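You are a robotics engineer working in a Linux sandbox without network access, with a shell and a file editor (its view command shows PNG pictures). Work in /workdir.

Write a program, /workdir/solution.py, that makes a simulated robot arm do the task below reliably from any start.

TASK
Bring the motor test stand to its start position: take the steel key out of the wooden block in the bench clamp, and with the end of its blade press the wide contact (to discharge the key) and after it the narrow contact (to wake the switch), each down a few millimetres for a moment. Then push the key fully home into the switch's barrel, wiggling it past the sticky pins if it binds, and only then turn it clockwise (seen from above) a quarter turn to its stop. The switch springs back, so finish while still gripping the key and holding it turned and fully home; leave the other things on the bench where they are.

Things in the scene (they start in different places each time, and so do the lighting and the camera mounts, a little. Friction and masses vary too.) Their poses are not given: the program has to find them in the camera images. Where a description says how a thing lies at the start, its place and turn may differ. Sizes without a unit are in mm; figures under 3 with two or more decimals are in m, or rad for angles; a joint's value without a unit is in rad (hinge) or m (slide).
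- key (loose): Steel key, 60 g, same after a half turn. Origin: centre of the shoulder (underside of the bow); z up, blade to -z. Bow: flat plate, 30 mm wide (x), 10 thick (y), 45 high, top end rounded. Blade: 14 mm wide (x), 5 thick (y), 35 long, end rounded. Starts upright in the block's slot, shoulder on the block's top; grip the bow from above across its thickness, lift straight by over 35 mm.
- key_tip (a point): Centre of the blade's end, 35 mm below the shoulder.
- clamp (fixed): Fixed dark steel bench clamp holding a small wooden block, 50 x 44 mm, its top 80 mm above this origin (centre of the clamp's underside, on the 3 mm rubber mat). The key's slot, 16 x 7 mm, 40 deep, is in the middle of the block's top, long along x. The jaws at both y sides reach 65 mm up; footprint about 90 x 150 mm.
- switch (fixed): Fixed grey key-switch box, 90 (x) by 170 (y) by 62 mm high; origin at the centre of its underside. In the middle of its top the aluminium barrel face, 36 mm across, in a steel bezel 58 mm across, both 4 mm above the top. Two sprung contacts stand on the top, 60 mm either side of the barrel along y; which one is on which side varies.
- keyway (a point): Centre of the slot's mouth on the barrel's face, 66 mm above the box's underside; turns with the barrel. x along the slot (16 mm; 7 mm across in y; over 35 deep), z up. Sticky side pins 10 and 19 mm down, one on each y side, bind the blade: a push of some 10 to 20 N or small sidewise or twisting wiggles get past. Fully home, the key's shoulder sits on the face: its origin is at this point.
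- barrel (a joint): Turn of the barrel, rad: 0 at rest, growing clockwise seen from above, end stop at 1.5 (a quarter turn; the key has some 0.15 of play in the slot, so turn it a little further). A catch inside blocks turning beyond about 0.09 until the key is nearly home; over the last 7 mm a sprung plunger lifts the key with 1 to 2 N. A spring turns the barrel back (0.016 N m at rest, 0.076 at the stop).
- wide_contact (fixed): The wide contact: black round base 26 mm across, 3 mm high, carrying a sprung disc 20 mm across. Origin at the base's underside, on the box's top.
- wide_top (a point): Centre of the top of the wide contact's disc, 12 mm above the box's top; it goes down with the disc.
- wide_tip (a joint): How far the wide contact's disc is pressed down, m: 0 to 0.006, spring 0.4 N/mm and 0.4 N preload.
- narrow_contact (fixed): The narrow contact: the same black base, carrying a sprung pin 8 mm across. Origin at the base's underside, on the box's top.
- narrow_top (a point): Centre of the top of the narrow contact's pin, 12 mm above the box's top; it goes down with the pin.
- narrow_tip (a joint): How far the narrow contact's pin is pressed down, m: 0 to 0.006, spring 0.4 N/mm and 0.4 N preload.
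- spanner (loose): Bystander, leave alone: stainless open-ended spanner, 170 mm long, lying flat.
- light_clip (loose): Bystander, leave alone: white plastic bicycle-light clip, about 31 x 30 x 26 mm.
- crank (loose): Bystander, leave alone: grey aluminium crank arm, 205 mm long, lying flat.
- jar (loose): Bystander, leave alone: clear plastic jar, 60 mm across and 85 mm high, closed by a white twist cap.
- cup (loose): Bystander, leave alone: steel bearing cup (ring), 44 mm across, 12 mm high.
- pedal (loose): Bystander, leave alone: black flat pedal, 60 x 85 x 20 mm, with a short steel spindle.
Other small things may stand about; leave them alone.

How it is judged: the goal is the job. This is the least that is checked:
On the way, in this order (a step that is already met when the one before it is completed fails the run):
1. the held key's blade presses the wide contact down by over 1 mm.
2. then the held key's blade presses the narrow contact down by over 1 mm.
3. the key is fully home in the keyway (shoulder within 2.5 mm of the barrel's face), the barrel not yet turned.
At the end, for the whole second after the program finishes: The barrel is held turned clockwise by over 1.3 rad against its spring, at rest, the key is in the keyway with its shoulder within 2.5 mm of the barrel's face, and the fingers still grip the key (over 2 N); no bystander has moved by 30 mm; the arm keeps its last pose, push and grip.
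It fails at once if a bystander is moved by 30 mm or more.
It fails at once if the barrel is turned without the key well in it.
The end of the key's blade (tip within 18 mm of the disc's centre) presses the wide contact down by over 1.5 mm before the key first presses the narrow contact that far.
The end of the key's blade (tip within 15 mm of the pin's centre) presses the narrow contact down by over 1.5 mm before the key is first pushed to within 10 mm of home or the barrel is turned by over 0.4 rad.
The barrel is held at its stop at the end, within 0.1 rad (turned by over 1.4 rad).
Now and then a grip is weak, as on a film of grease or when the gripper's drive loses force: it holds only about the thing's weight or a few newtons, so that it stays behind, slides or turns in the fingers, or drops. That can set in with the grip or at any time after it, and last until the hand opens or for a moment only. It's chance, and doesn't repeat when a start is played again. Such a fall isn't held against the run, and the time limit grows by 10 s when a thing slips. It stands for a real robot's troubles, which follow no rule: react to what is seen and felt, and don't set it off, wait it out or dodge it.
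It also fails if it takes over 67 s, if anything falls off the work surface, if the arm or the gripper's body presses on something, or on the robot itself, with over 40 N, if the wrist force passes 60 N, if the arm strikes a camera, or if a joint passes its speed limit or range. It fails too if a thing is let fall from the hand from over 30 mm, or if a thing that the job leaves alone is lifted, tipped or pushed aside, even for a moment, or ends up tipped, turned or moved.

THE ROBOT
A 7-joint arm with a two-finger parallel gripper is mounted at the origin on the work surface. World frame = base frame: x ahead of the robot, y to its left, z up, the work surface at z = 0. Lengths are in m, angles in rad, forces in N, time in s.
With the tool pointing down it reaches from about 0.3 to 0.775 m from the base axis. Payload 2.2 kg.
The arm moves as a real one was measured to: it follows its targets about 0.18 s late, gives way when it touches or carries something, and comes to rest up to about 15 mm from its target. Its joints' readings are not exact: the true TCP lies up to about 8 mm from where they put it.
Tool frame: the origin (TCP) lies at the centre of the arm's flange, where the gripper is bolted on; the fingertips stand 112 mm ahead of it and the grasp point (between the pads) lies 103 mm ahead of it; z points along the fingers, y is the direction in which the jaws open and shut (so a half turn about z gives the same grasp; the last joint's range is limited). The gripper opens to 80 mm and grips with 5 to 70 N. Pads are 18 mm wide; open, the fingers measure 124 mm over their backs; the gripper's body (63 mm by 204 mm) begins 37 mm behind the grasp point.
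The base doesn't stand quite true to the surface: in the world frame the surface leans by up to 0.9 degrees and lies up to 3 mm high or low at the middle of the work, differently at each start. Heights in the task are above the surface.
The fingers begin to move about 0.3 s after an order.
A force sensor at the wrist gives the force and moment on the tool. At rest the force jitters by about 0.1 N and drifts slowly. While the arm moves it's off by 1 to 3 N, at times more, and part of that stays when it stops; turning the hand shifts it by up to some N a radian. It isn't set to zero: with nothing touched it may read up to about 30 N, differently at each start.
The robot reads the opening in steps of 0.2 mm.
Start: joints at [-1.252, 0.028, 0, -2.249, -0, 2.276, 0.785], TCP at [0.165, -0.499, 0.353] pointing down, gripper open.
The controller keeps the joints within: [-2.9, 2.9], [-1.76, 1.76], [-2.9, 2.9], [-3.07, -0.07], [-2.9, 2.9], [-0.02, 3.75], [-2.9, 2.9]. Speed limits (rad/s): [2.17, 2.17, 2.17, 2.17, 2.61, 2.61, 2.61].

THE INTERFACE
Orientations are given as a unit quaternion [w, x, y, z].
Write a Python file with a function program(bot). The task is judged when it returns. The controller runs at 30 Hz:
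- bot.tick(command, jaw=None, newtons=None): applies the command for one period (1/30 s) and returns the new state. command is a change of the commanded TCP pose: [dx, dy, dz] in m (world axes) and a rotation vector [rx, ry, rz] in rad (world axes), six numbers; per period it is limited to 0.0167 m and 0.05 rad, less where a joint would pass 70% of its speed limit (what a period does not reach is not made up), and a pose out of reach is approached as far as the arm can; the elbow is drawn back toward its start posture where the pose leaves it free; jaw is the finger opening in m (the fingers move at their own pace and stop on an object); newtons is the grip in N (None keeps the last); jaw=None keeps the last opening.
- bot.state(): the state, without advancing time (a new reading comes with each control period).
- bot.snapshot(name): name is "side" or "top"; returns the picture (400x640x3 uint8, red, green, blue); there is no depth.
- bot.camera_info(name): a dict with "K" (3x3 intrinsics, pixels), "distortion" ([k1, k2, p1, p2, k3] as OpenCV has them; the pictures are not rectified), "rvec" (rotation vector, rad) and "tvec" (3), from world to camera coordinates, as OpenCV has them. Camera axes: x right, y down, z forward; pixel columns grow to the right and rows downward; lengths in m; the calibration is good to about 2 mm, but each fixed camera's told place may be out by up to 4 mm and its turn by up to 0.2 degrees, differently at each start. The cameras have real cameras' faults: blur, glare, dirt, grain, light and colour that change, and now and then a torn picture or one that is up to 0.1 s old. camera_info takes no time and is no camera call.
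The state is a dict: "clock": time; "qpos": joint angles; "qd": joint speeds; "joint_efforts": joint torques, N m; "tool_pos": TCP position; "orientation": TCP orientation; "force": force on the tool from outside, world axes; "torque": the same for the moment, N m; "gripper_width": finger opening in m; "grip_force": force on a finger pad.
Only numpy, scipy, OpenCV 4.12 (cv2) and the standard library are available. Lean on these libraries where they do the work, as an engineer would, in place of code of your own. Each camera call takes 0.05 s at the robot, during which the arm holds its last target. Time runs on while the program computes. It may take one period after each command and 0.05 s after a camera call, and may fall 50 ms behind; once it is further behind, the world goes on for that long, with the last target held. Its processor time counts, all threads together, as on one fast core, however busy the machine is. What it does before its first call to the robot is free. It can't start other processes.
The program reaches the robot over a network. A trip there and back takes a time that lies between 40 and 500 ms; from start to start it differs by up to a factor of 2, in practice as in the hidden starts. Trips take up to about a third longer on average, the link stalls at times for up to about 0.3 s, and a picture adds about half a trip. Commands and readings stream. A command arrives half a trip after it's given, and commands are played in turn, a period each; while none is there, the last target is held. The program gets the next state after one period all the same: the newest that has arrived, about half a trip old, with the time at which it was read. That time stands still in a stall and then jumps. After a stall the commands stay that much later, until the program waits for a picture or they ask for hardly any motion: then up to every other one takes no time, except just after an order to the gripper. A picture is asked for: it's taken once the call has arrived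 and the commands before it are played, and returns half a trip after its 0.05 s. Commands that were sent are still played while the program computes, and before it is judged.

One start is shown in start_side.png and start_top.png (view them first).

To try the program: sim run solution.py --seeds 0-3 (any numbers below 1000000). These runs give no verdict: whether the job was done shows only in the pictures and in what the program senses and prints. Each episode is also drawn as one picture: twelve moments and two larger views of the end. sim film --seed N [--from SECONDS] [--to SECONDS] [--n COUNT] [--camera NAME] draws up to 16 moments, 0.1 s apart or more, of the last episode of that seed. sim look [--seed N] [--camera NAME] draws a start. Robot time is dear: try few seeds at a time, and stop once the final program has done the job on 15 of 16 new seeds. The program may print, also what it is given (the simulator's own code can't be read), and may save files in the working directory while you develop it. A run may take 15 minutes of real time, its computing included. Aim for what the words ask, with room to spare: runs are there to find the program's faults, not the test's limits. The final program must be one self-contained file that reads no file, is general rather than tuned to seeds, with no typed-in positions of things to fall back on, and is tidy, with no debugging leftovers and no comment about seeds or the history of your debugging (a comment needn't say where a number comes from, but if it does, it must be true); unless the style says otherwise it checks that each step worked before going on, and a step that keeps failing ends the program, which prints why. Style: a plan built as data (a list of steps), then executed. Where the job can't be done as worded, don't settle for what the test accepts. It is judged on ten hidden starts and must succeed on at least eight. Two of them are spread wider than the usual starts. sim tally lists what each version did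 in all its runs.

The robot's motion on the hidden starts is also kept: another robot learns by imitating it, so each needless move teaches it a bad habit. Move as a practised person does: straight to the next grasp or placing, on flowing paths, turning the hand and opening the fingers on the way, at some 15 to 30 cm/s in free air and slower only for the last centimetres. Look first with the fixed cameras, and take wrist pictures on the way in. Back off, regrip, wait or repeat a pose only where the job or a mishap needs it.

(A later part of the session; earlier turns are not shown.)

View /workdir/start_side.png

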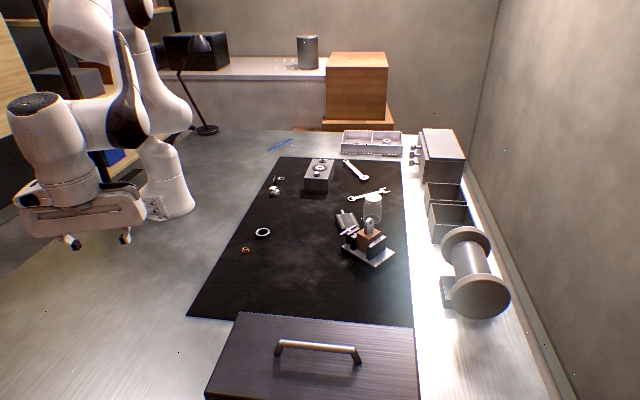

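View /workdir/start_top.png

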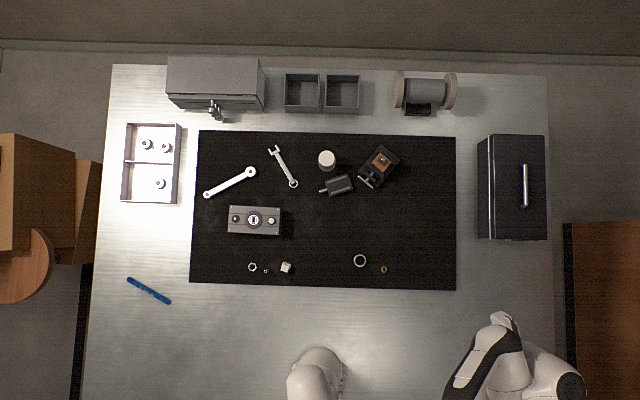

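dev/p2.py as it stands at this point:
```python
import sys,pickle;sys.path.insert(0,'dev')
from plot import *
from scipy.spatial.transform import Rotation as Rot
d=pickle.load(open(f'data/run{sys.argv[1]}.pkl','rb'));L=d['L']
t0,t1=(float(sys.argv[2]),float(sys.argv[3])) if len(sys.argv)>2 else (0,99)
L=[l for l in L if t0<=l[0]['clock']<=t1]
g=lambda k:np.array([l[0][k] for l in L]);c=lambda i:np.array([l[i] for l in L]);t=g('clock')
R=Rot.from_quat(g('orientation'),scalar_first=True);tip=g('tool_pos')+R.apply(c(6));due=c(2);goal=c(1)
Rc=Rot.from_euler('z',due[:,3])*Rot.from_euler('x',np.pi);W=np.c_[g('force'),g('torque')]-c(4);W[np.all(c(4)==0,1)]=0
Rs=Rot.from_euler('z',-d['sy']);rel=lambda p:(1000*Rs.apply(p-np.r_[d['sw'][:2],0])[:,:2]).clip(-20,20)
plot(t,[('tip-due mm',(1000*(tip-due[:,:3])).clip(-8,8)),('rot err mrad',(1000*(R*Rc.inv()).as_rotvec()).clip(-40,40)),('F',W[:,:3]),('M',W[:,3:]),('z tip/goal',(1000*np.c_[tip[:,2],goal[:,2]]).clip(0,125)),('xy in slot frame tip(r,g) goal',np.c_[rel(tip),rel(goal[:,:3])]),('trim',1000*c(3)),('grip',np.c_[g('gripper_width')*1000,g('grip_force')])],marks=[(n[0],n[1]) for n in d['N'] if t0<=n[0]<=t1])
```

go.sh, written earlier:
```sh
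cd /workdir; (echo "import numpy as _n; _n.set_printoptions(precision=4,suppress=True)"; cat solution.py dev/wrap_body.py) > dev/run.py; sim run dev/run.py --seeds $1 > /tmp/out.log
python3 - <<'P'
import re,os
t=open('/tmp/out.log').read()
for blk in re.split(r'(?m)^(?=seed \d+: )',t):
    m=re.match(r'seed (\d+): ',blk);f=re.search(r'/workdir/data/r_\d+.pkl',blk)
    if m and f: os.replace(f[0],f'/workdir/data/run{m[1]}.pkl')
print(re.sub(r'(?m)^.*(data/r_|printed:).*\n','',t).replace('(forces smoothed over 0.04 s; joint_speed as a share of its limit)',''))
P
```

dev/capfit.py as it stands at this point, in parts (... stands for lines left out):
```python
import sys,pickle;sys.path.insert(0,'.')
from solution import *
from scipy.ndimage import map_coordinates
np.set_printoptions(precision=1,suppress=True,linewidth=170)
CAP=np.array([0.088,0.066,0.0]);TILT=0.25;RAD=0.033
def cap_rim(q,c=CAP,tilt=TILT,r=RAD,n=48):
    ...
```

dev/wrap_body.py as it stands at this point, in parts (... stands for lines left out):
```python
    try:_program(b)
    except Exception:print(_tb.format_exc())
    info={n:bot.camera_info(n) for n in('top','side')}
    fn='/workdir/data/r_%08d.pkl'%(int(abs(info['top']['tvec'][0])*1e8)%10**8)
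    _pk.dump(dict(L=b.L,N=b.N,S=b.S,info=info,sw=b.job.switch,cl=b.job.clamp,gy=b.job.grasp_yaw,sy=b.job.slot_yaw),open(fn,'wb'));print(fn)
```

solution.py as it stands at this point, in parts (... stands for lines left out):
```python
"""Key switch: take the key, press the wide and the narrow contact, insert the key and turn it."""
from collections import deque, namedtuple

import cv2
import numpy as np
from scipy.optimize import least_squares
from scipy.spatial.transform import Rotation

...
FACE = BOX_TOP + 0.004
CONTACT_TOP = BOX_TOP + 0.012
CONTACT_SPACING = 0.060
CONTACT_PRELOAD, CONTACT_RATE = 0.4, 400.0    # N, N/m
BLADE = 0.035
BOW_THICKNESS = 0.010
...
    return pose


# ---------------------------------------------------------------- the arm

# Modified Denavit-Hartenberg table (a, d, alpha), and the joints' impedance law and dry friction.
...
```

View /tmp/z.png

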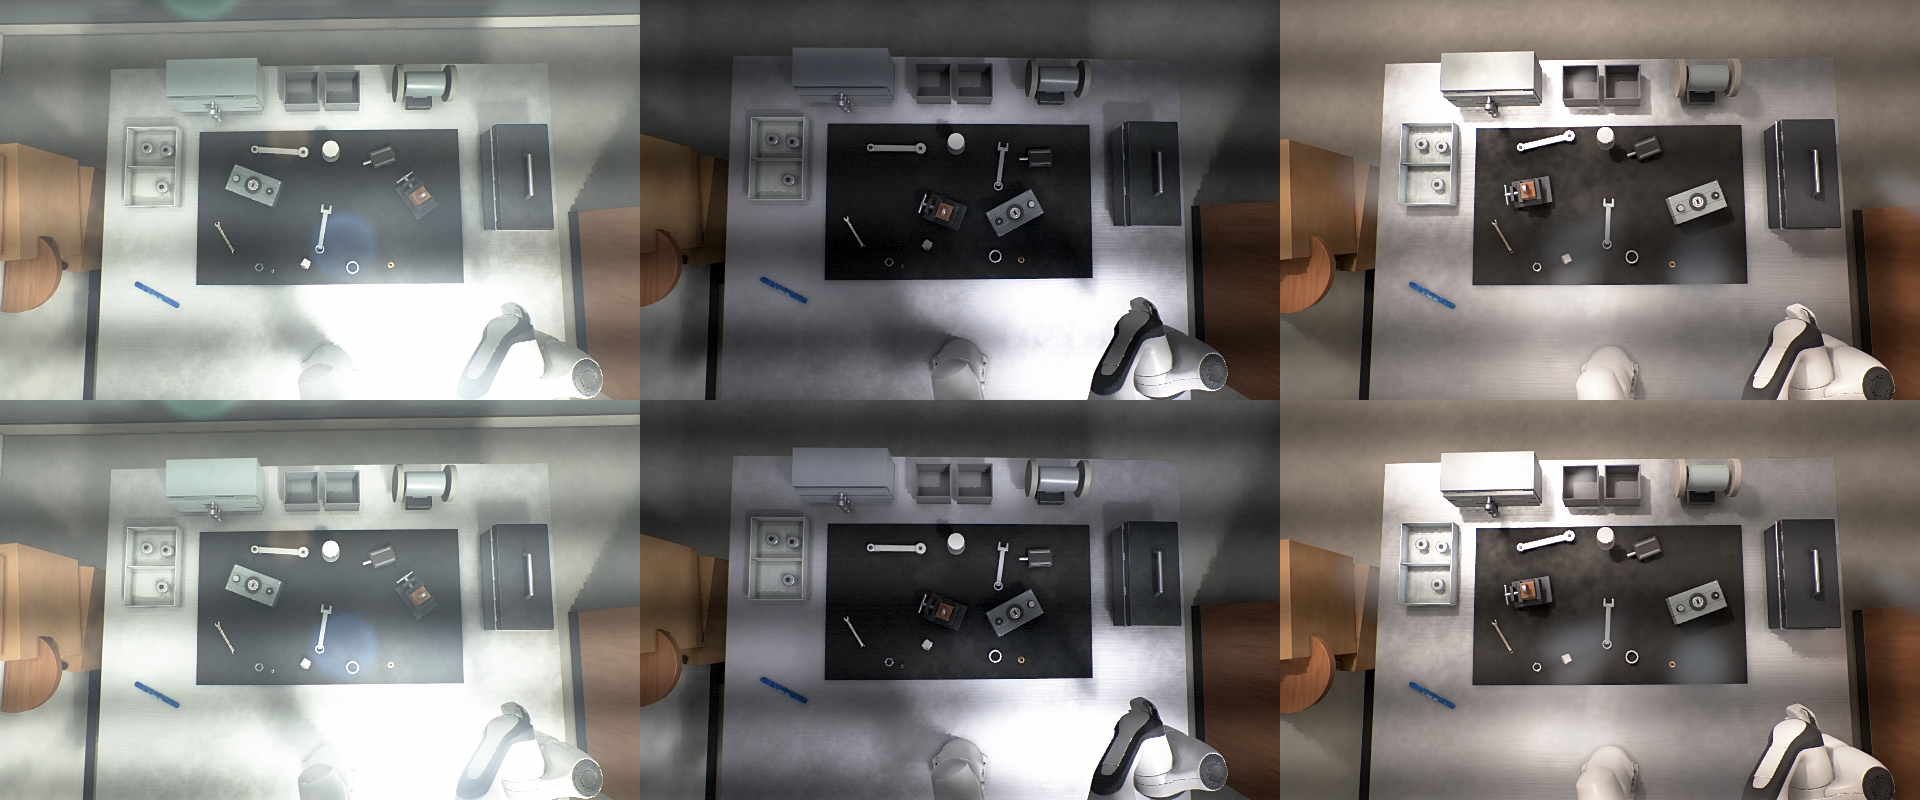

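```bash
cd /workdir; cp solution.py dev/v1_solution.py; python3 - <<'E'
s=open('solution.py').read()
head=s[:s.index('# ---------------------------------------------------------------- the arm')]
head=head.replace('''"""Key switch: take the key, press the wide and the narrow contact, insert the key and turn it."""
''','''"""Key switch: take the key, press the wide and the narrow contact, push the key home and turn it.

The top camera finds the clamp and the switch. The grasp, together with a picture of the wrist
taken while the fingers start to close, ties the camera's world to the arm's. The rest is done by
feel. The plan is the list PLAN at the end of the file.
"""
''').replace("from collections import deque, namedtuple","from collections import Counter, deque, namedtuple")
head=head.replace("from scipy.optimize","from scipy.ndimage import map_coordinates\nfrom scipy.optimize")
a=head.index("CONTACT_PRELOAD");b=head.index("def rot2")
head=head[:a]+'''CONTACT_STROKE = 0.003                        # how far a contact gives before it feels hard
BLADE = 0.035
BOW_THICKNESS = 0.010
SLOT_PLAY = 0.001
FULL_TURN = 1.5 + 0.15                        # rad: the barrel's stop and the key's play

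# The hand.
GRASP_POINT = 0.103                           # ahead of the flange
GRIP_HEIGHT = 0.027                           # grasp point above the key's shoulder
TIP_IN_HAND = np.array([0.0, 0.0, GRASP_POINT + GRIP_HEIGHT + BLADE])
SENSOR_BEHIND_FLANGE = 0.107
JAW_OPEN = 0.050
GRIP_FORCE, WEAK_GRIP = 65.0, 25.0


class StepFailed(Exception):
    """A step's check did not pass; the plan says how to go on."""


class Bumped(StepFailed):
    """The hand or the key met something where free air was expected."""


class KeyDropped(Exception):
    """The key has fallen where it cannot be gripped upright again."""


'''+head[b:]
body='''def find_rim(image, rim):
    """How many pixels a dark disc in a light ring lies from its expected outline; None if unclear."""
    grey = image.astype(np.float32).mean(2)
    normals = rim - rim.mean(0)
    normals /= np.linalg.norm(normals, axis=1, keepdims=True)

    def sample(pixels):
        return map_coordinates(grey, [pixels[..., 1], pixels[..., 0]], order=1)

    shifts = np.mgrid[-7:7.1:0.5, -7:7.1:0.5].reshape(2, -1).T[:, None]
    contrast = sample(rim + shifts + normals) - sample(rim + shifts - normals)
    shift = shifts[np.sqrt(contrast.clip(0)).mean(1).argmax(), 0]
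    across = np.arange(-3, 3.01, 0.25)
    profiles = sample((rim + shift)[:, None] + normals[:, None] * across[:, None])
    weights = np.gradient(profiles, axis=1).clip(0) ** 3
    edges = weights @ across / (weights.sum(1) + 1e-9)
    fit = least_squares(lambda p: normals @ p[:2] + p[2] - edges, np.zeros(3), loss="soft_l1", f_scale=0.25)
    clear = weights.any() and np.median(np.abs(fit.fun)) < 0.4 and abs(fit.x[2]) < 0.7
    return shift + fit.x[:2] if clear else None


# ---------------------------------------------------------------- the arm's model

# Modified Denavit-Hartenberg table: a, d, alpha.
LINKS = [(0, 0.333, 0), (0, 0, -np.pi / 2), (0, 0.316, np.pi / 2), (0.0825, 0, np.pi / 2),
         (-0.0825, 0.384, -np.pi / 2), (0, 0, np.pi / 2), (0.088, 0, np.pi / 2)]
FLANGE, FLANGE_TURN = 0.107, Rotation.from_euler("z", -np.pi / 4)
LAST_JOINT_LIMIT = 2.9

# The dark round cap on top of the wrist, in the sixth link's frame.
CAP_CENTRE, CAP_TILT, CAP_RADIUS = np.array([0.0869, 0.0727, 0.0021]), 0.25, 0.034

# How the arm follows its commands, and how its joints bend under its weight unseen by their readings.
JOINT_STIFFNESS, TOOL_STIFFNESS = np.diag([40.0, 30, 50, 25, 35, 25, 10]), np.diag([400.0] * 3 + [15] * 3)
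JOINT_DAMPING, TOOL_DAMPING = np.diag([4.0, 6, 5, 5, 3, 2, 1]), np.diag([37.0] * 3 + [2] * 3)
JOINT_FRICTION = np.array([0.5, 1.05, 0.35, 0.9, 0.8, 0.52, 0.45])
MOVING_MASSES = {3: 5.0, 4: 5.2, 6: 1.0}      # kg, at the origins of these links
WEIGHING_MASSES = {2: 3.0, 3: 4.0, 4: 3.5, 6: 3.0}
SAG = np.array([0, 0.07, 0, 0.24, 0, 0.4, 0]) / 1000                  # rad / (N m)
UNCARRIED_WEIGHT, UNCARRIED_AT = 2.8, np.array([-0.05, 0.0, 0.0])     # N; m in the hand
DELAY_TICKS, LAG = 5, 0.11                    # from a command to its effect in the readings


def link_frames(q):
    frame, frames = np.eye(4), []
    for (a, d, alpha), angle in zip(LINKS, q):
        ca, sa, c, s = np.cos(alpha), np.sin(alpha), np.cos(angle), np.sin(angle)
        frame = frame @ [[c, -s, 0, a], [s * ca, c * ca, -sa, -sa * d], [s * sa, c * sa, ca, ca * d], [0, 0, 0, 1]]
        frames.append(frame)
    return np.array(frames)


def flange_pose(frames):
    return frames[6, :3, 3] + FLANGE * frames[6, :3, 2], Rotation.from_matrix(frames[6, :3, :3]) * FLANGE_TURN


def jacobian(frames, point):
    spins = frames[:, :3, 2]
    return np.vstack([np.cross(spins, point - frames[:, :3, 3]).T, spins.T])


def link_jacobian(frames, link):
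    return jacobian(frames, frames[link, :3, 3])[:3] * (np.arange(7) < link)


def inertia(frames):
    moves = {link: link_jacobian(frames, link) for link in MOVING_MASSES}
    return 0.05 * np.eye(7) + sum(mass * moves[link].T @ moves[link] for link, mass in MOVING_MASSES.items())


def sagged(q):
    frames = link_frames(q)
    return q - SAG * sum(9.8 * mass * link_jacobian(frames, link)[2] for link, mass in WEIGHING_MASSES.items())


def cap_rim(frames):
    angles = np.linspace(0, 2 * np.pi, 48, endpoint=False)
    circle = np.c_[np.cos(angles) * np.cos(CAP_TILT), -np.cos(angles) * np.sin(CAP_TILT), np.sin(angles)]
    return (CAP_CENTRE + CAP_RADIUS * circle) @ frames[5, :3, :3].T + frames[5, :3, 3]


class Calibration:
    """The small errors of the joints' readings, of the top camera's pose and of the surface's height."""

    SPREAD = np.r_[[0.0017] * 7, [0.0024] * 3, [0.0012] * 3, 0.0017, 0.006, 0.006]
    WORK_MIDDLE = np.array([0.55, 0.0])

    def __init__(self, camera, errors=np.zeros(16)):
        self.camera = camera
        self.joints, self.camera_shift, self.camera_turn, self.surface = np.split(errors * self.SPREAD, [7, 10, 13])

    def meet(self, ray, z):
        """Where one of the camera's rays truly meets the level z."""
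        ray, centre = Rotation.from_rotvec(self.camera_turn).apply(ray), self.camera.centre + self.camera_shift
        return centre + ray * (z - centre[2]) / ray[2]

    def place(self, pose, height):
        """The true point at a height above the surface, on the axis of a fixture seen at pose."""
        surface = self.surface @ np.r_[1, pose[:2] - self.WORK_MIDDLE]
        seen = self.meet(np.r_[pose[:2], CONTACT_TOP] - self.camera.centre, CONTACT_TOP + surface)
        return np.r_[seen[:2], height + surface]

    def refitted(self, clamp, grip_q, grip_tip, cap_q, cap_pixel):
        """The likeliest errors, given that the jaws are centred on the key and where the cap was seen."""
        def residual(errors):
            guess = Calibration(self.camera, errors)
            position, turn = flange_pose(link_frames(grip_q + guess.joints))
            miss = position + turn.apply(grip_tip) - guess.place(clamp, BLOCK_TOP - BLADE)
            parts = [errors, miss @ turn.apply([0, 1, 0]) / 0.001]
            if cap_pixel is not None:
                cap = cap_rim(link_frames(cap_q + guess.joints)).mean(0)
                parts.append((cap - guess.meet(self.camera.rays(cap_pixel)[0], cap[2]))[:2] / 0.0005)
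            return np.hstack(parts)

        return Calibration(self.camera, least_squares(residual, np.zeros(16), method="lm", ftol=1e-2, xtol=1e-2).x)


# ---------------------------------------------------------------- moving

def pointing_down(yaw):
    return Rotation.from_euler("xz", [np.pi, yaw])


def stroke(t, duration, ramp=0.6):
    """The share of a stroke done at time t: it gathers speed smoothly, cruises and slows down."""
    ramp = min(ramp, duration / 2)

    def run_up(t):
        u = np.clip(t / ramp, 0, 1)
        return ramp * (u - np.sin(np.pi * u) / np.pi) / 2 + max(t - ramp, 0)

    return (run_up(t) - run_up(t - duration + ramp)) / (duration - ramp)


class Arm:
    """Steers the point where the held key's tip is, the hand pointing down.

    The goal is (x, y, z, yaw). The arm is soft and its joints stick, so the commanded pose leads the
    goal by the give that inertia, friction and a wanted push will cause, plus an integrated trim.
    """

    TRIM_LIMIT = np.array([0.008] * 3 + [0.015] * 3)

    def __init__(self, bot):
        self.bot = bot
        self.joint_errors = np.zeros(7)
        self.tip_in_hand = TIP_IN_HAND
        self.wrenches, self.zero = deque(maxlen=30), np.zeros(6)
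        self.trim, self.friction = np.zeros(6), np.zeros(7)
        self.watch = None
        self.state = {"clock": -1.0}
        self.read(bot.state())
        self.commanded = self.told
        self.set_goal(np.r_[self.tip, np.arctan2(*self.turn.apply([1, 0, 0])[1::-1])])

    def read(self, state):
        self.fresh, self.state = state["clock"] > self.state["clock"], state
        self.told = np.array(state["tool_pos"]), Rotation.from_quat(state["orientation"], scalar_first=True)
        self.q = sagged(np.array(state["qpos"]))
        self.frames = link_frames(self.q + self.joint_errors)
        self.flange, self.turn = flange_pose(self.frames)
        self.tip = self.flange + self.turn.apply(self.tip_in_hand)
        if self.fresh:
            self.wrenches.append(np.r_[state["force"], state["torque"]])

    def set_goal(self, goal):
        self.goal = np.array(goal, float)
        self.expected = deque([self.goal] * (DELAY_TICKS + 1), maxlen=DELAY_TICKS + 1)

    @property
    def yaw(self):
        return self.goal[3] + (self.turn * pointing_down(self.goal[3]).inv()).as_rotvec()[2]

    @property
    def off_aim(self):
        return np.linalg.norm(self.goal[:2] - self.tip[:2])

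    def wrench(self, ticks=3):
        return np.mean(list(self.wrenches)[-ticks:], axis=0) - self.zero

    def tare(self, ticks=5):
        self.zero = np.median(list(self.wrenches)[-ticks:], axis=0)

    def side_force(self):
        """The level force on the key's blade, taken from the moment, which is the quieter signal."""
        moment = self.wrench()[3:]
        return np.array([-moment[1], moment[0], 0]) / (SENSOR_BEHIND_FLANGE + self.tip_in_hand[2])

    def lead(self, error, rate, push):
        """How far the command must be from the goal for the arm to make the torques it needs."""
        at_tip, at_flange = jacobian(self.frames, self.tip), jacobian(self.frames, self.flange)
        to_joints = np.linalg.pinv(at_tip)
        stiffness = at_flange.T @ TOOL_STIFFNESS @ at_flange + JOINT_STIFFNESS
        damping = at_flange.T @ TOOL_DAMPING @ at_flange + JOINT_DAMPING

        ahead = np.insert(self.goal - self.expected[-1] + 0.15 * rate - [0, 0, 0.0003 * push, 0], 3, [0, 0])
        self.friction += 0.5 * (JOINT_FRICTION * np.tanh(to_joints @ (error + ahead) / 0.003) - self.friction)
        path = np.insert(np.array(self.expected)[-3:], [3, 3], 0, axis=1) @ to_joints.T
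        torque = (inertia(self.frames) @ np.diff(path, 2, axis=0)[0] / DT ** 2
                  + (damping - LAG * stiffness) @ (path[2] - path[1]) / DT
                  + UNCARRIED_WEIGHT * jacobian(self.frames, self.flange + self.turn.apply(UNCARRIED_AT))[2]
                  + self.friction - push * at_tip[2])
        return at_tip @ np.linalg.solve(stiffness, torque) + self.trim

    def step(self, goal=None, push=0.0, hold=(1, 1, 1, 1), jaw=None):
        """One period. push is a downward force; hold says which of the goal's parts are servoed."""
        goal = self.goal if goal is None else np.array(goal, float)
        rate, self.goal = (goal - self.goal) / DT, goal
        self.expected.append(self.expected[-1] + (goal - self.expected[-1]) * DT / (LAG + DT))
        due = self.expected[0]
        error = np.r_[due[:3] - self.tip, (pointing_down(due[3]) * self.turn.inv()).as_rotvec()]
        error *= np.insert(hold, 3, [1, 1])
        lead = self.lead(error, rate, push)

        turn = Rotation.from_rotvec(lead[3:]) * pointing_down(goal[3])
        flange = goal[:3] + lead[:3] - turn.apply(self.tip_in_hand)
        shift = flange + self.told[0] - self.flange - self.commanded[0]
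        spin = (self.told[1] * self.turn.inv() * turn * self.commanded[1].inv()).as_rotvec()
        shift *= 0.016 / max(0.016, np.linalg.norm(shift))
        spin *= 0.049 / max(0.049, np.linalg.norm(spin))
        self.commanded = self.commanded[0] + shift, Rotation.from_rotvec(spin) * self.commanded[1]
        self.read(self.bot.tick(np.r_[shift, spin], jaw, None if jaw is None else GRIP_FORCE))

        if self.fresh:
            calm = np.exp(-np.sum(((goal - due) / [0.008, 0.008, 0.015, 0.04]) ** 2))
            self.trim += 1.5 * DT * calm * np.clip(error, -self.TRIM_LIMIT / 2, self.TRIM_LIMIT / 2)
            self.trim = np.clip(self.trim, -self.TRIM_LIMIT, self.TRIM_LIMIT)
        if self.watch:
            self.watch()

    def creep(self, velocity, **options):
        """One period of slow motion, which pauses while the readings are stalled."""
        self.step(self.goal + np.asarray(velocity) * DT * self.fresh, **options)

    def travel(self, goal, over, straight=0.6, jaw=None):
        """Rises to the height `over`, crosses and comes down on the goal, in one blended movement.

        straight is the share of the rise's time that passes before the crossing begins.
        """
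        start, change = self.goal, goal - self.goal
        swing = np.arctan2(goal[1], goal[0]) - np.arctan2(start[1], start[0])
        span = np.linalg.norm(change[:2])
        cruise = max(span / 0.29, abs(change[3]) / 1.35, abs(change[3] - swing) / 1.5, 0.15)
        cross = cruise + min(0.6, 0.25 + 0.4 * cruise)
        first, last = over - start[2], goal[2] - over
        rise = 0.25 + first / 0.15 if first > 0 else cross
        fall = 0.3 + abs(last) / 0.14
        cross_at = straight * rise if first > 0.002 else 0.0
        fall_at = cross_at + cross - min(0.45 * fall, 0.3 * cross)
        middle = (start[:2] + goal[:2]) / 2
        round_the_base = middle * max(0.0, 0.38 / np.linalg.norm(middle) - 1) * min(1.0, span / 0.5) ** 2
        for t in np.arange(DT, fall_at + fall + DT, DT):
            u = stroke(t - cross_at, cross)
            point = start + u * change
            point[:2] += 4 * u * (1 - u) * round_the_base
            point[2] = start[2] + first * stroke(t, rise) + last * stroke(t - fall_at, fall)
            self.step(point, jaw=jaw)
            if t > fall_at + 0.5 * fall and self.wrench()[2] + self.zero[2] - np.median(self.wrenches, 0)[2] > 8:
                self.set_goal(np.r_[self.tip, goal[3]])
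                raise Bumped("something is in the way")


# ---------------------------------------------------------------- the job

YIELD_DOWN = (1, 1, 0, 1)
YIELD_SIDEWAYS = (0, 0, 1, 1)
YIELD_IN_SLOT = (0, 0, 0, 1)

# Offsets from the aim, in mm along and across the blade: where to try again after missing a
# contact, and the corners of the path over the barrel's face.
CONTACT_SEARCH = [(0, 4), (0, -4), (6, 0), (-6, 0), (6, 5), (-6, -5), (6, -5), (-6, 5), (12, 0), (-12, 0)]
SLOT_SEARCH = [(0, 2.5), (0, -4), (0, 7), (5, 7), (5, -8), (-5, -8), (-5, 7), (-10, 7), (-10, -8), (10, -8), (10, 7)]


class Job:
    """What is known about the scene, and the actions that the plan is made of."""

    def __init__(self, bot):
        self.bot, self.arm = bot, Arm(bot)
        self.calibration = Calibration(Camera(bot.camera_info("top")))
        self.felt = np.zeros(3)               # correction to the switch's place, learnt by touch
        self.tops = []
        self.regripped = False

    def on_switch(self, along, height):
        return self.calibration.place(self.switch, height) + along * axes(self.switch[2])[1] + self.felt

    def seat(self):
        return self.calibration.place(self.clamp, BLOCK_TOP - BLADE)

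    def beside(self, offset_mm):
        return np.asarray(offset_mm) @ axes(self.slot_yaw) / 1000

    def grip_is_firm(self):
        state = self.arm.state
        return abs(state["gripper_width"] - BOW_THICKNESS) < 0.002 and state["grip_force"] > WEAK_GRIP

    def watch_key(self):
        """Notices the key leaving the fingers; over the block it is likely to be still in its slot."""
        if self.arm.state["gripper_width"] > BOW_THICKNESS - 0.003:
            return
        self.arm.watch = None
        if np.linalg.norm((self.arm.tip - self.seat())[:2]) < 0.02:
            raise StepFailed("the key stayed behind in the block")
        raise KeyDropped("the key fell out of the fingers")

    # Seeing

    def look(self):
        camera = self.calibration.camera
        image = np.mean([self.bot.snapshot("top") for _ in range(2)], axis=0).astype(np.float32)
        self.switch, self.clamp = find_switch(camera, image), find_clamp(camera, image)

    def choose_yaws(self):
        """Of the half turns that the last joint allows, takes those with the least turning."""
        def allowed(pose, turn):
            yaws = pose[2] + np.pi * np.arange(-4, 4)
            joint = np.arctan2(pose[1], pose[0]) - yaws + np.pi / 4
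            return yaws[(joint > 0.1 - LAST_JOINT_LIMIT) & (joint + turn < LAST_JOINT_LIMIT - 0.1)]

        pairs = [(a, b) for a in allowed(self.clamp, 0) for b in allowed(self.switch, FULL_TURN + 0.15)]
        self.grasp_yaw, self.slot_yaw = min(pairs, key=lambda p: abs(p[0] - self.arm.goal[3]) + 2 * abs(p[1] - p[0]))

    def see_cap(self):
        image = self.bot.snapshot("top")
        self.arm.read(self.bot.state())
        rim = self.calibration.camera.project(cap_rim(self.arm.frames))
        shift = find_rim(image, rim)
        return self.arm.q, None if shift is None else rim.mean(0) + shift

    # Taking the key

    def reach_key(self):
        arm, seat = self.arm, self.seat()
        arm.watch = None
        arm.travel(np.r_[seat, self.grasp_yaw], over=seat[2] + 0.06, jaw=JAW_OPEN)
        for _ in range(45):
            if arm.off_aim < 0.003 and abs(arm.tip[2] - seat[2]) < 0.004:
                return
            arm.step()
        raise StepFailed("the hand does not get to the key")

    def close_fingers(self):
        for _ in range(45):
            self.arm.step(hold=YIELD_SIDEWAYS, jaw=0.0)
            if self.grip_is_firm():
                break
        for _ in range(2):
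            self.arm.step(hold=YIELD_SIDEWAYS)
        if not self.grip_is_firm():
            raise StepFailed("no firm grip on the key")

    def open_fingers(self):
        self.arm.watch = None
        for _ in range(45):
            self.arm.step(hold=YIELD_SIDEWAYS, jaw=0.03)
            if self.arm.state["gripper_width"] > 0.02:
                return
        raise StepFailed("the fingers do not open")

    def grip_key(self):
        arm = self.arm
        arm.step(jaw=0.0)
        cap = self.see_cap()
        arm.step()
        arm.tare(3)
        self.close_fingers()

        # A side force means that the blade leans on one wall of the block's slot.
        across = axes(self.grasp_yaw)[1]
        to_middle = across * SLOT_PLAY * np.clip(arm.side_force() @ across, -1, 1)
        grip_tip = TIP_IN_HAND + arm.turn.inv().apply(to_middle)
        self.calibration = self.calibration.refitted(self.clamp, arm.q, grip_tip, *cap)
        arm.joint_errors = self.calibration.joints
        arm.read(arm.state)
        arm.tip_in_hand = arm.turn.inv().apply(self.seat() - arm.flange) * [1, 0, 1]
        arm.read(arm.state)
        arm.set_goal(np.r_[arm.tip + to_middle, self.grasp_yaw])
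        arm.watch = self.watch_key

    def carry_to_switch(self):
        self.hover(CONTACT_SPACING, CONTACT_TOP, 0.013, over=BLOCK_TOP + 0.035, straight=0.72)

    # Pressing the contacts

    def hover(self, along, height, gap, over=None, aside=(0, 0), straight=0.7):
        """Takes the tip to a gap above a point of the switch. A bump shows that the key has slid down."""
        for _ in range(3):
            point = self.on_switch(along, height) + self.beside(aside)
            clear = self.on_switch(0, CONTACT_TOP)[2] + 0.013
            try:
                return self.arm.travel(np.r_[point + gap * UP, self.slot_yaw], over or clear, straight)
            except Bumped:
                self.felt[2] += self.arm.tip[2] + CONTACT_STROKE - point[2]
                over = None
        raise StepFailed("something is in the way over the switch")

    def start_descent(self, speed, tolerance):
        """Sinks through the first free millimetres, lets the aim settle and zeroes the force."""
        arm = self.arm
        start = arm.goal[2]
        for _ in range(45):
            aimed = arm.off_aim < tolerance
            if aimed and arm.tip[2] < start - 0.002:
                break
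            arm.creep([0, 0, -speed * (arm.goal[2] > start - (0.007 if aimed else 0.003)), 0])
        arm.tare()

    def press_down(self, speed):
        """Sinks until something is firmly pressed. Returns how far it gave, and the last side force before."""
        arm = self.arm
        floor, onset = arm.goal[2] - 0.05, arm.tip[2]
        firm, shove = 0, np.zeros(3)
        while firm < 3:
            if arm.goal[2] < floor:
                raise StepFailed("the key touches nothing")
            force = arm.wrench()[2]
            wanted = speed if force < 0.7 else 0.008 * (force + 240 * (arm.expected[0][2] - arm.goal[2]) < 2.1)
            arm.creep([0, 0, -wanted, 0], hold=YIELD_DOWN)
            firm = firm + arm.fresh if force > 1.5 else 0
            if arm.wrench(2)[2] < 0.55:
                onset = arm.tip[2] + 0.0004
            shove = max(shove, arm.side_force(), key=np.linalg.norm)
        return onset - arm.tip[2], shove

    def press(self, along, gap, speed, tolerance):
        """Presses the contact below the tip; it counts only if it gave way like a spring."""
        aside, search = np.zeros(2), iter(CONTACT_SEARCH)
        for _ in range(8):
            self.start_descent(speed, tolerance)
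            give, shove = self.press_down(speed)
            higher = self.arm.tip[2] + min(give, CONTACT_STROKE) - self.on_switch(along, CONTACT_TOP)[2]
            if give > 0.0018:
                agrees = self.tops and abs(higher) < 0.003
                self.felt += self.beside(aside) + (higher / 2 if agrees else higher) * UP
                self.tops.append(along)
                return
            if higher > 0:
                self.felt[2] += higher + CONTACT_STROKE
            elif higher > -0.004:
                pass
            elif np.linalg.norm(shove) > 0.9:
                aside = aside - 4 * (axes(self.slot_yaw) @ shove) / np.linalg.norm(shove)
            else:
                aside = np.array(next(search), float)
            self.hover(along, CONTACT_TOP, gap, aside=aside, straight=0.9)
        raise StepFailed("the contact is not to be found")

    # The keyway

    def touch_face(self):
        """Lowers the tip onto the barrel's face, or straight into the slot."""
        arm = self.arm
        self.face = self.on_switch(0, FACE)[2]
        self.start_descent(0.014, 0.0008)
        for _ in range(90):
            if arm.tip[2] < self.face - 0.003:
                return
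            if arm.wrench(2)[2] > 1.5:
                self.face = max(arm.tip[2], self.face - 0.001)
                return
            arm.creep([0, 0, -0.016, 0], hold=YIELD_DOWN)
        raise StepFailed("the key touches nothing")

    def enter_slot(self):
        if self.arm.tip[2] > self.face - 0.003:
            self.slide_into_slot()

    def slide_into_slot(self):
        """Slides the lightly pressed tip over the face until it drops or catches."""
        arm, mouth = self.arm, self.on_switch(0, FACE)
        level, trim = arm.tip[2], arm.trim.copy()
        arm.set_goal(np.r_[arm.tip, self.slot_yaw])
        for offset in SLOT_SEARCH:
            corner = mouth + self.beside(offset)
            heading = (corner - arm.goal[:3]) * [1, 1, 0]
            length = np.linalg.norm(heading) + 1e-9
            heading /= length
            for _ in range(round((length / 0.012 + 1.5) / DT)):
                if (corner - arm.tip) @ heading < 0.001:
                    break
                speed = 0.012 * ((corner - arm.goal[:3]) @ heading > -0.002)
                arm.creep(np.r_[speed * heading, 0], push=3.5, hold=YIELD_DOWN)
                dropped = arm.tip[2] < level - 0.0012
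                if dropped and level < self.face - 0.003:
                    self.face = level         # the key had slid up in the fingers, not into the slot
                if dropped or np.linalg.norm(arm.side_force()) > 4:
                    arm.trim = trim
                    return
        raise StepFailed("the slot is not to be found")

    def comply(self):
        """The goal, moved a little with the force that the slot's walls put on the blade."""
        return self.arm.goal + np.r_[0.002 * DT * self.arm.fresh * self.arm.side_force().clip(-6, 6), 0]

    def push_home(self):
        """Pushes until the shoulder is on the face; where it binds, pushes harder and wiggles."""
        arm = self.arm
        arm.set_goal(np.r_[arm.tip, self.slot_yaw])
        enough, least_depth = (15, 0.02) if self.regripped else (6.5, BLADE - 0.0025)
        push, stuck_for, depths = 3.0, 0.0, deque(maxlen=5)
        for tick in range(240):
            if arm.fresh:
                depths.append(self.face - arm.tip[2])
            stuck = len(depths) == depths.maxlen and depths[-1] - depths[0] < 0.0006
            stuck_for = stuck_for + DT if stuck else 0.0
            if stuck and depths[-1] > least_depth and arm.wrench()[2] > enough:
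                self.home = arm.tip[2]
                return
            if stuck_for > 3:
                break
            push = min(push + 12 * DT, 18) if stuck else max(push - 25 * DT, 3)
            goal = self.comply()
            goal[2] = max(goal[2] - 0.04 * DT, arm.tip[2] - 0.008)
            goal[3] = self.slot_yaw + 0.06 * np.clip((push - 7) / 4, 0, 1) * np.sin(4 * np.pi * tick * DT)
            arm.step(goal, push=push, hold=YIELD_IN_SLOT)
        raise StepFailed("the key does not go home")

    def check_grip(self):
        if not self.grip_is_firm():
            raise StepFailed("the grip is weak")
        if not self.regripped and self.home < self.calibration.place(self.switch, FACE - BLADE)[2] - 0.011:
            raise StepFailed("the key has slid up in the fingers")

    def regrip(self):
        """With the key standing in the keyway, turns back, lets go and grips it afresh."""
        arm = self.arm
        arm.watch = None
        start, duration = arm.goal[3], 0.3 + abs(arm.goal[3] - self.slot_yaw) / 1.1
        for t in np.arange(DT, duration + DT, DT):
            yaw = start + (self.slot_yaw - start) * stroke(t, duration, 0.3)
            arm.step(np.r_[self.comply()[:2], arm.tip[2], yaw], hold=YIELD_IN_SLOT)
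        arm.set_goal(np.r_[arm.tip, self.slot_yaw])
        self.open_fingers()
        self.face = self.calibration.place(self.switch, FACE)[2]
        start, lift = arm.goal, self.face - BLADE + 0.004 - arm.goal[2]
        for t in np.arange(DT, 0.4 + DT, DT):
            arm.step(start + [0, 0, lift * stroke(t, 0.4), 0])
        self.close_fingers()
        self.regripped = True
        arm.watch = self.watch_key

    def turn_to_stop(self):
        """Turns clockwise, briskly until near the stop, then slowly until the stop is felt."""
        arm = self.arm
        arm.set_goal(np.r_[arm.goal[:2], self.home, arm.goal[3]])
        rest, last_yaw, rate = arm.wrench(5)[5], arm.yaw, 0.0
        for _ in range(240):
            # The sensor's zero drifts as the hand turns, but far less steeply than a stop's moment rises.
            drift, last_yaw = 0.6 * abs(arm.yaw - last_yaw), arm.yaw
            rest += np.clip(arm.wrench(2)[5] - rest, -drift, drift)
            turned = self.slot_yaw - arm.goal[3]
            if arm.wrench(2)[5] - rest > 0.2 or turned > FULL_TURN + 0.3:
                break
            fastest = 0.4 if self.regripped and turned < 0.5 else 1.2
            rate = min(rate + 4 * DT, np.clip(4 * (FULL_TURN + 0.05 - turned), 0.13, fastest))
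            arm.step(self.comply() - [0, 0, 0, rate * DT * arm.fresh], push=8, hold=(0, 0, 0, 0))
            self.check_seated()
        if self.slot_yaw - arm.yaw < FULL_TURN - 0.1:
            raise StepFailed("the barrel is blocked short of its stop")
        self.rest_moment = rest

    def check_seated(self):
        if not self.grip_is_firm():
            raise StepFailed("the grip is weak")
        if abs(self.arm.tip[2] - self.home) > 0.0025:
            raise StepFailed("the key slides in the fingers or has come up")

    def hold_at_stop(self):
        for _ in range(9):
            self.arm.step(push=8, hold=(0, 0, 0, 0))
            self.check_seated()
        if self.arm.wrench(5)[5] - self.rest_moment < 0.1:
            raise StepFailed("the stop is not felt")


# ---------------------------------------------------------------- the plan

# When a step fails, its remedies are carried out and the plan goes on from `resume` (by default,
# the step itself). A step that has failed `tries` times ends the program.
Step = namedtuple("Step", "name action args tries remedies resume", defaults=[(), 3, (), None])

PLAN = [
    Step("look", Job.look, tries=4),
    Step("choose the hand's turns", Job.choose_yaws),
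    Step("reach the key", Job.reach_key),
    Step("grip the key", Job.grip_key, remedies=[Job.open_fingers]),
    Step("carry the key to the switch", Job.carry_to_switch, resume="reach the key"),
    Step("press the wide contact", Job.press, (CONTACT_SPACING, 0.013, 0.018, 0.003), tries=1),
    Step("go to the narrow contact", Job.hover, (-CONTACT_SPACING, CONTACT_TOP, 0.008)),
    Step("press the narrow contact", Job.press, (-CONTACT_SPACING, 0.008, 0.013, 0.0012), tries=1),
    Step("go to the keyway", Job.hover, (0.0, FACE, 0.007)),
    Step("touch the barrel", Job.touch_face, resume="go to the keyway"),
    Step("find the slot", Job.enter_slot, tries=2, resume="go to the keyway"),
    Step("push the key home", Job.push_home, tries=4, remedies=[Job.slide_into_slot]),
    Step("check the grip", Job.check_grip, remedies=[Job.regrip], resume="push the key home"),
    Step("turn to the stop", Job.turn_to_stop, remedies=[Job.regrip], resume="push the key home"),
    Step("hold at the stop", Job.hold_at_stop, remedies=[Job.regrip], resume="push the key home"),
]


def execute(plan, job):
    names = [step.name for step in plan]
    failures, index, remedies = Counter(), 0, []
    while index < len(plan):
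        step = plan[index]
        try:
            while remedies:
                remedies[0](job)
                remedies.pop(0)
            step.action(job, *step.args)
            index += 1
        except KeyDropped as reason:
            print(f"Stopped at '{step.name}': {reason}.")
            return
        except StepFailed as reason:
            failures[step.name] += 1
            if failures[step.name] >= step.tries:
                print(f"Stopped at '{step.name}': {reason}.")
                return
            print(f"'{step.name}': {reason}; trying again.")
            if not remedies:
                index, remedies = names.index(step.resume or step.name), list(step.remedies)
    print("Done: the key is home and held at the barrel's stop.")


def program(bot):
    execute(PLAN, Job(bot))
'''
open('solution.py','w').write(head+body)
E
cat > dev/wrap_body.py <<'E'

import pickle as _pk, traceback as _tb
class _Bot:
    def __init__(s,b): s.b=b;s.L=[];s.N=[];s.S=[];s.job=None;s.last=b.state()
    def state(s): return s.b.state()
    def camera_info(s,n): return s.b.camera_info(n)
    def snapshot(s,n):
        im=s.b.snapshot(n);s.S.append((n,'grasp' if s.L else 'prog',s.last,s.b.state(),im));return im
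    def tick(s,c,jaw=None,newtons=None):
        st=s.last=s.b.tick(c,jaw,newtons);a=s.job.arm
        s.L.append((st,a.goal.copy(),a.expected[0].copy(),a.trim.copy(),a.zero.copy(),np.array(c),a.tip_in_hand.copy(),a.joint_errors.copy()));return st
def program(bot):
    b=_Bot(bot);job=b.job=Job(b);arm=job.arm;T=[]
    mm=lambda v:np.round(np.array(v)*1e3,1)
    def wrap(f):
        def g(j,*a):
            b.N.append((b.last['clock'],f.__name__,None,b.last));f(j,*a);n=f.__name__;T.append('%s %.1f'%(n[:7],b.last['clock']))
            if n=='grip_key':b.N.append((b.last['clock'],'grasp',arm.goal[:3]-arm.tip,b.last));print('key in hand',mm(arm.tip_in_hand),'miss',mm(arm.goal[:3]-j.seat()),'yaws',np.round([j.grasp_yaw,j.slot_yaw],2))
            if n=='push_home':b.N.append((b.last['clock'],'home',arm.tip,b.last));print('home: aim err',mm(axes(j.slot_yaw)@(arm.tip-j.on_switch(0,FACE))),'depth',mm(j.face-arm.tip[2]),'felt',mm(j.felt))
            if n=='hold_at_stop':b.N.append((b.last['clock'],'turned',arm.tip,b.last));print('turned %.2f'%(j.slot_yaw-arm.yaw),'M %.2f'%(arm.wrench()[5]-j.rest_moment),'Fz %.1f'%arm.wrench()[2],'dz',mm(arm.tip[2]-j.home),'q7 %.2f'%arm.q[6])
        return g
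    pd=Job.press_down
    def pd2(j,s):
        r=pd(j,s);print('press give',mm(r[0]),'shove %.1f'%np.linalg.norm(r[1]),'F %.1f'%arm.wrench()[2],'z',mm(arm.tip[2]));return r
    Job.press_down=pd2
    sc=Job.see_cap
    def sc2(j):
        r=sc(j)
        if r[1] is None:print('NO CAP')
        return r
    Job.see_cap=sc2
    try:execute([s._replace(action=wrap(s.action)) for s in PLAN],job)
    except Exception:print(_tb.format_exc())
    print(', '.join(T))
    w=[l[0]['clock'] for l in b.L if abs(l[0]['gripper_width']-.01)<.001 and l[0]['grip_force']<25]
    if len(w)>3:print('WEAK',len(w),np.round(w[:3],2),round(w[-1],2))
    info={n:bot.camera_info(n) for n in('top','side')}
    fn='/workdir/data/r_%08d.pkl'%(int(abs(info['top']['tvec'][0])*1e8)%10**8)
    _pk.dump(dict(v=2,L=b.L,N=b.N,S=b.S,info=info,sw=job.switch,cl=job.clamp,gy=job.grasp_yaw,sy=job.slot_yaw),open(fn,'wb'));print(fn)
E
mkdir -p data/v1; cp data/run*.pkl data/v1/
sed -i 's/^R=Rot.from_quat.*;due=c(2)/import solution as S;PP=[S.flange_pose(S.link_frames(S.sagged(l[0]["qpos"])+l[7])) for l in L];R=Rot.concatenate([p[1] for p in PP]);tip=np.array([p[0] for p in PP])+R.apply(c(6));due=c(2)/; s/sys.path.insert(0,.dev.)/sys.path[:0]=["dev","."]/' dev/p2.py
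bash dev/go.sh 1-1;python3 dev/p2.py 1
```

View /tmp/p.png

```text
seed 1: ran (23.12 s, 0.26 s of it while the program computed)
  peaks : {'wrist_N': 15.21, 'joint_speed': 0.44}
    key in hand [  2.3  -0.  164.5] miss [ 1.  -1.6  0. ] yaws [ 0.53 -0.09]
    'carry the key to the switch': the key stayed behind in the block; trying again.
    key in hand [  0.6  -0.  165.8] miss [ 0.8 -1.3  0. ] yaws [ 0.53 -0.09]
    press give 2.8 shove 0.5 F 2.3 z 76.2
    press give 2.8 shove 0.2 F 2.2 z 76.1
    home: aim err [ 0.4 -0.9] depth 34.9 felt [0.  0.  1.9]
    turned 1.74 M 0.35 Fz 10.1 dz 0.1 q7 2.04
    Done: the key is home and held at the barrel's stop.
    look 0.0, choose_ 0.0, reach_k 4.4, grip_ke 5.3, reach_k 7.1, grip_ke 8.0, carry_t 10.6, press 11.7, hover 13.0, press 15.2, hover 16.2, touch_f 17.4, enter_s 17.4, push_ho 18.9, check_g 18.9, turn_to 21.4, hold_at 21.7
    WEAK 15 [5.42 5.44 5.48] 6.42
seed 1 drawn, picture: /workdir/pics/film_39_1.png
1 run
```

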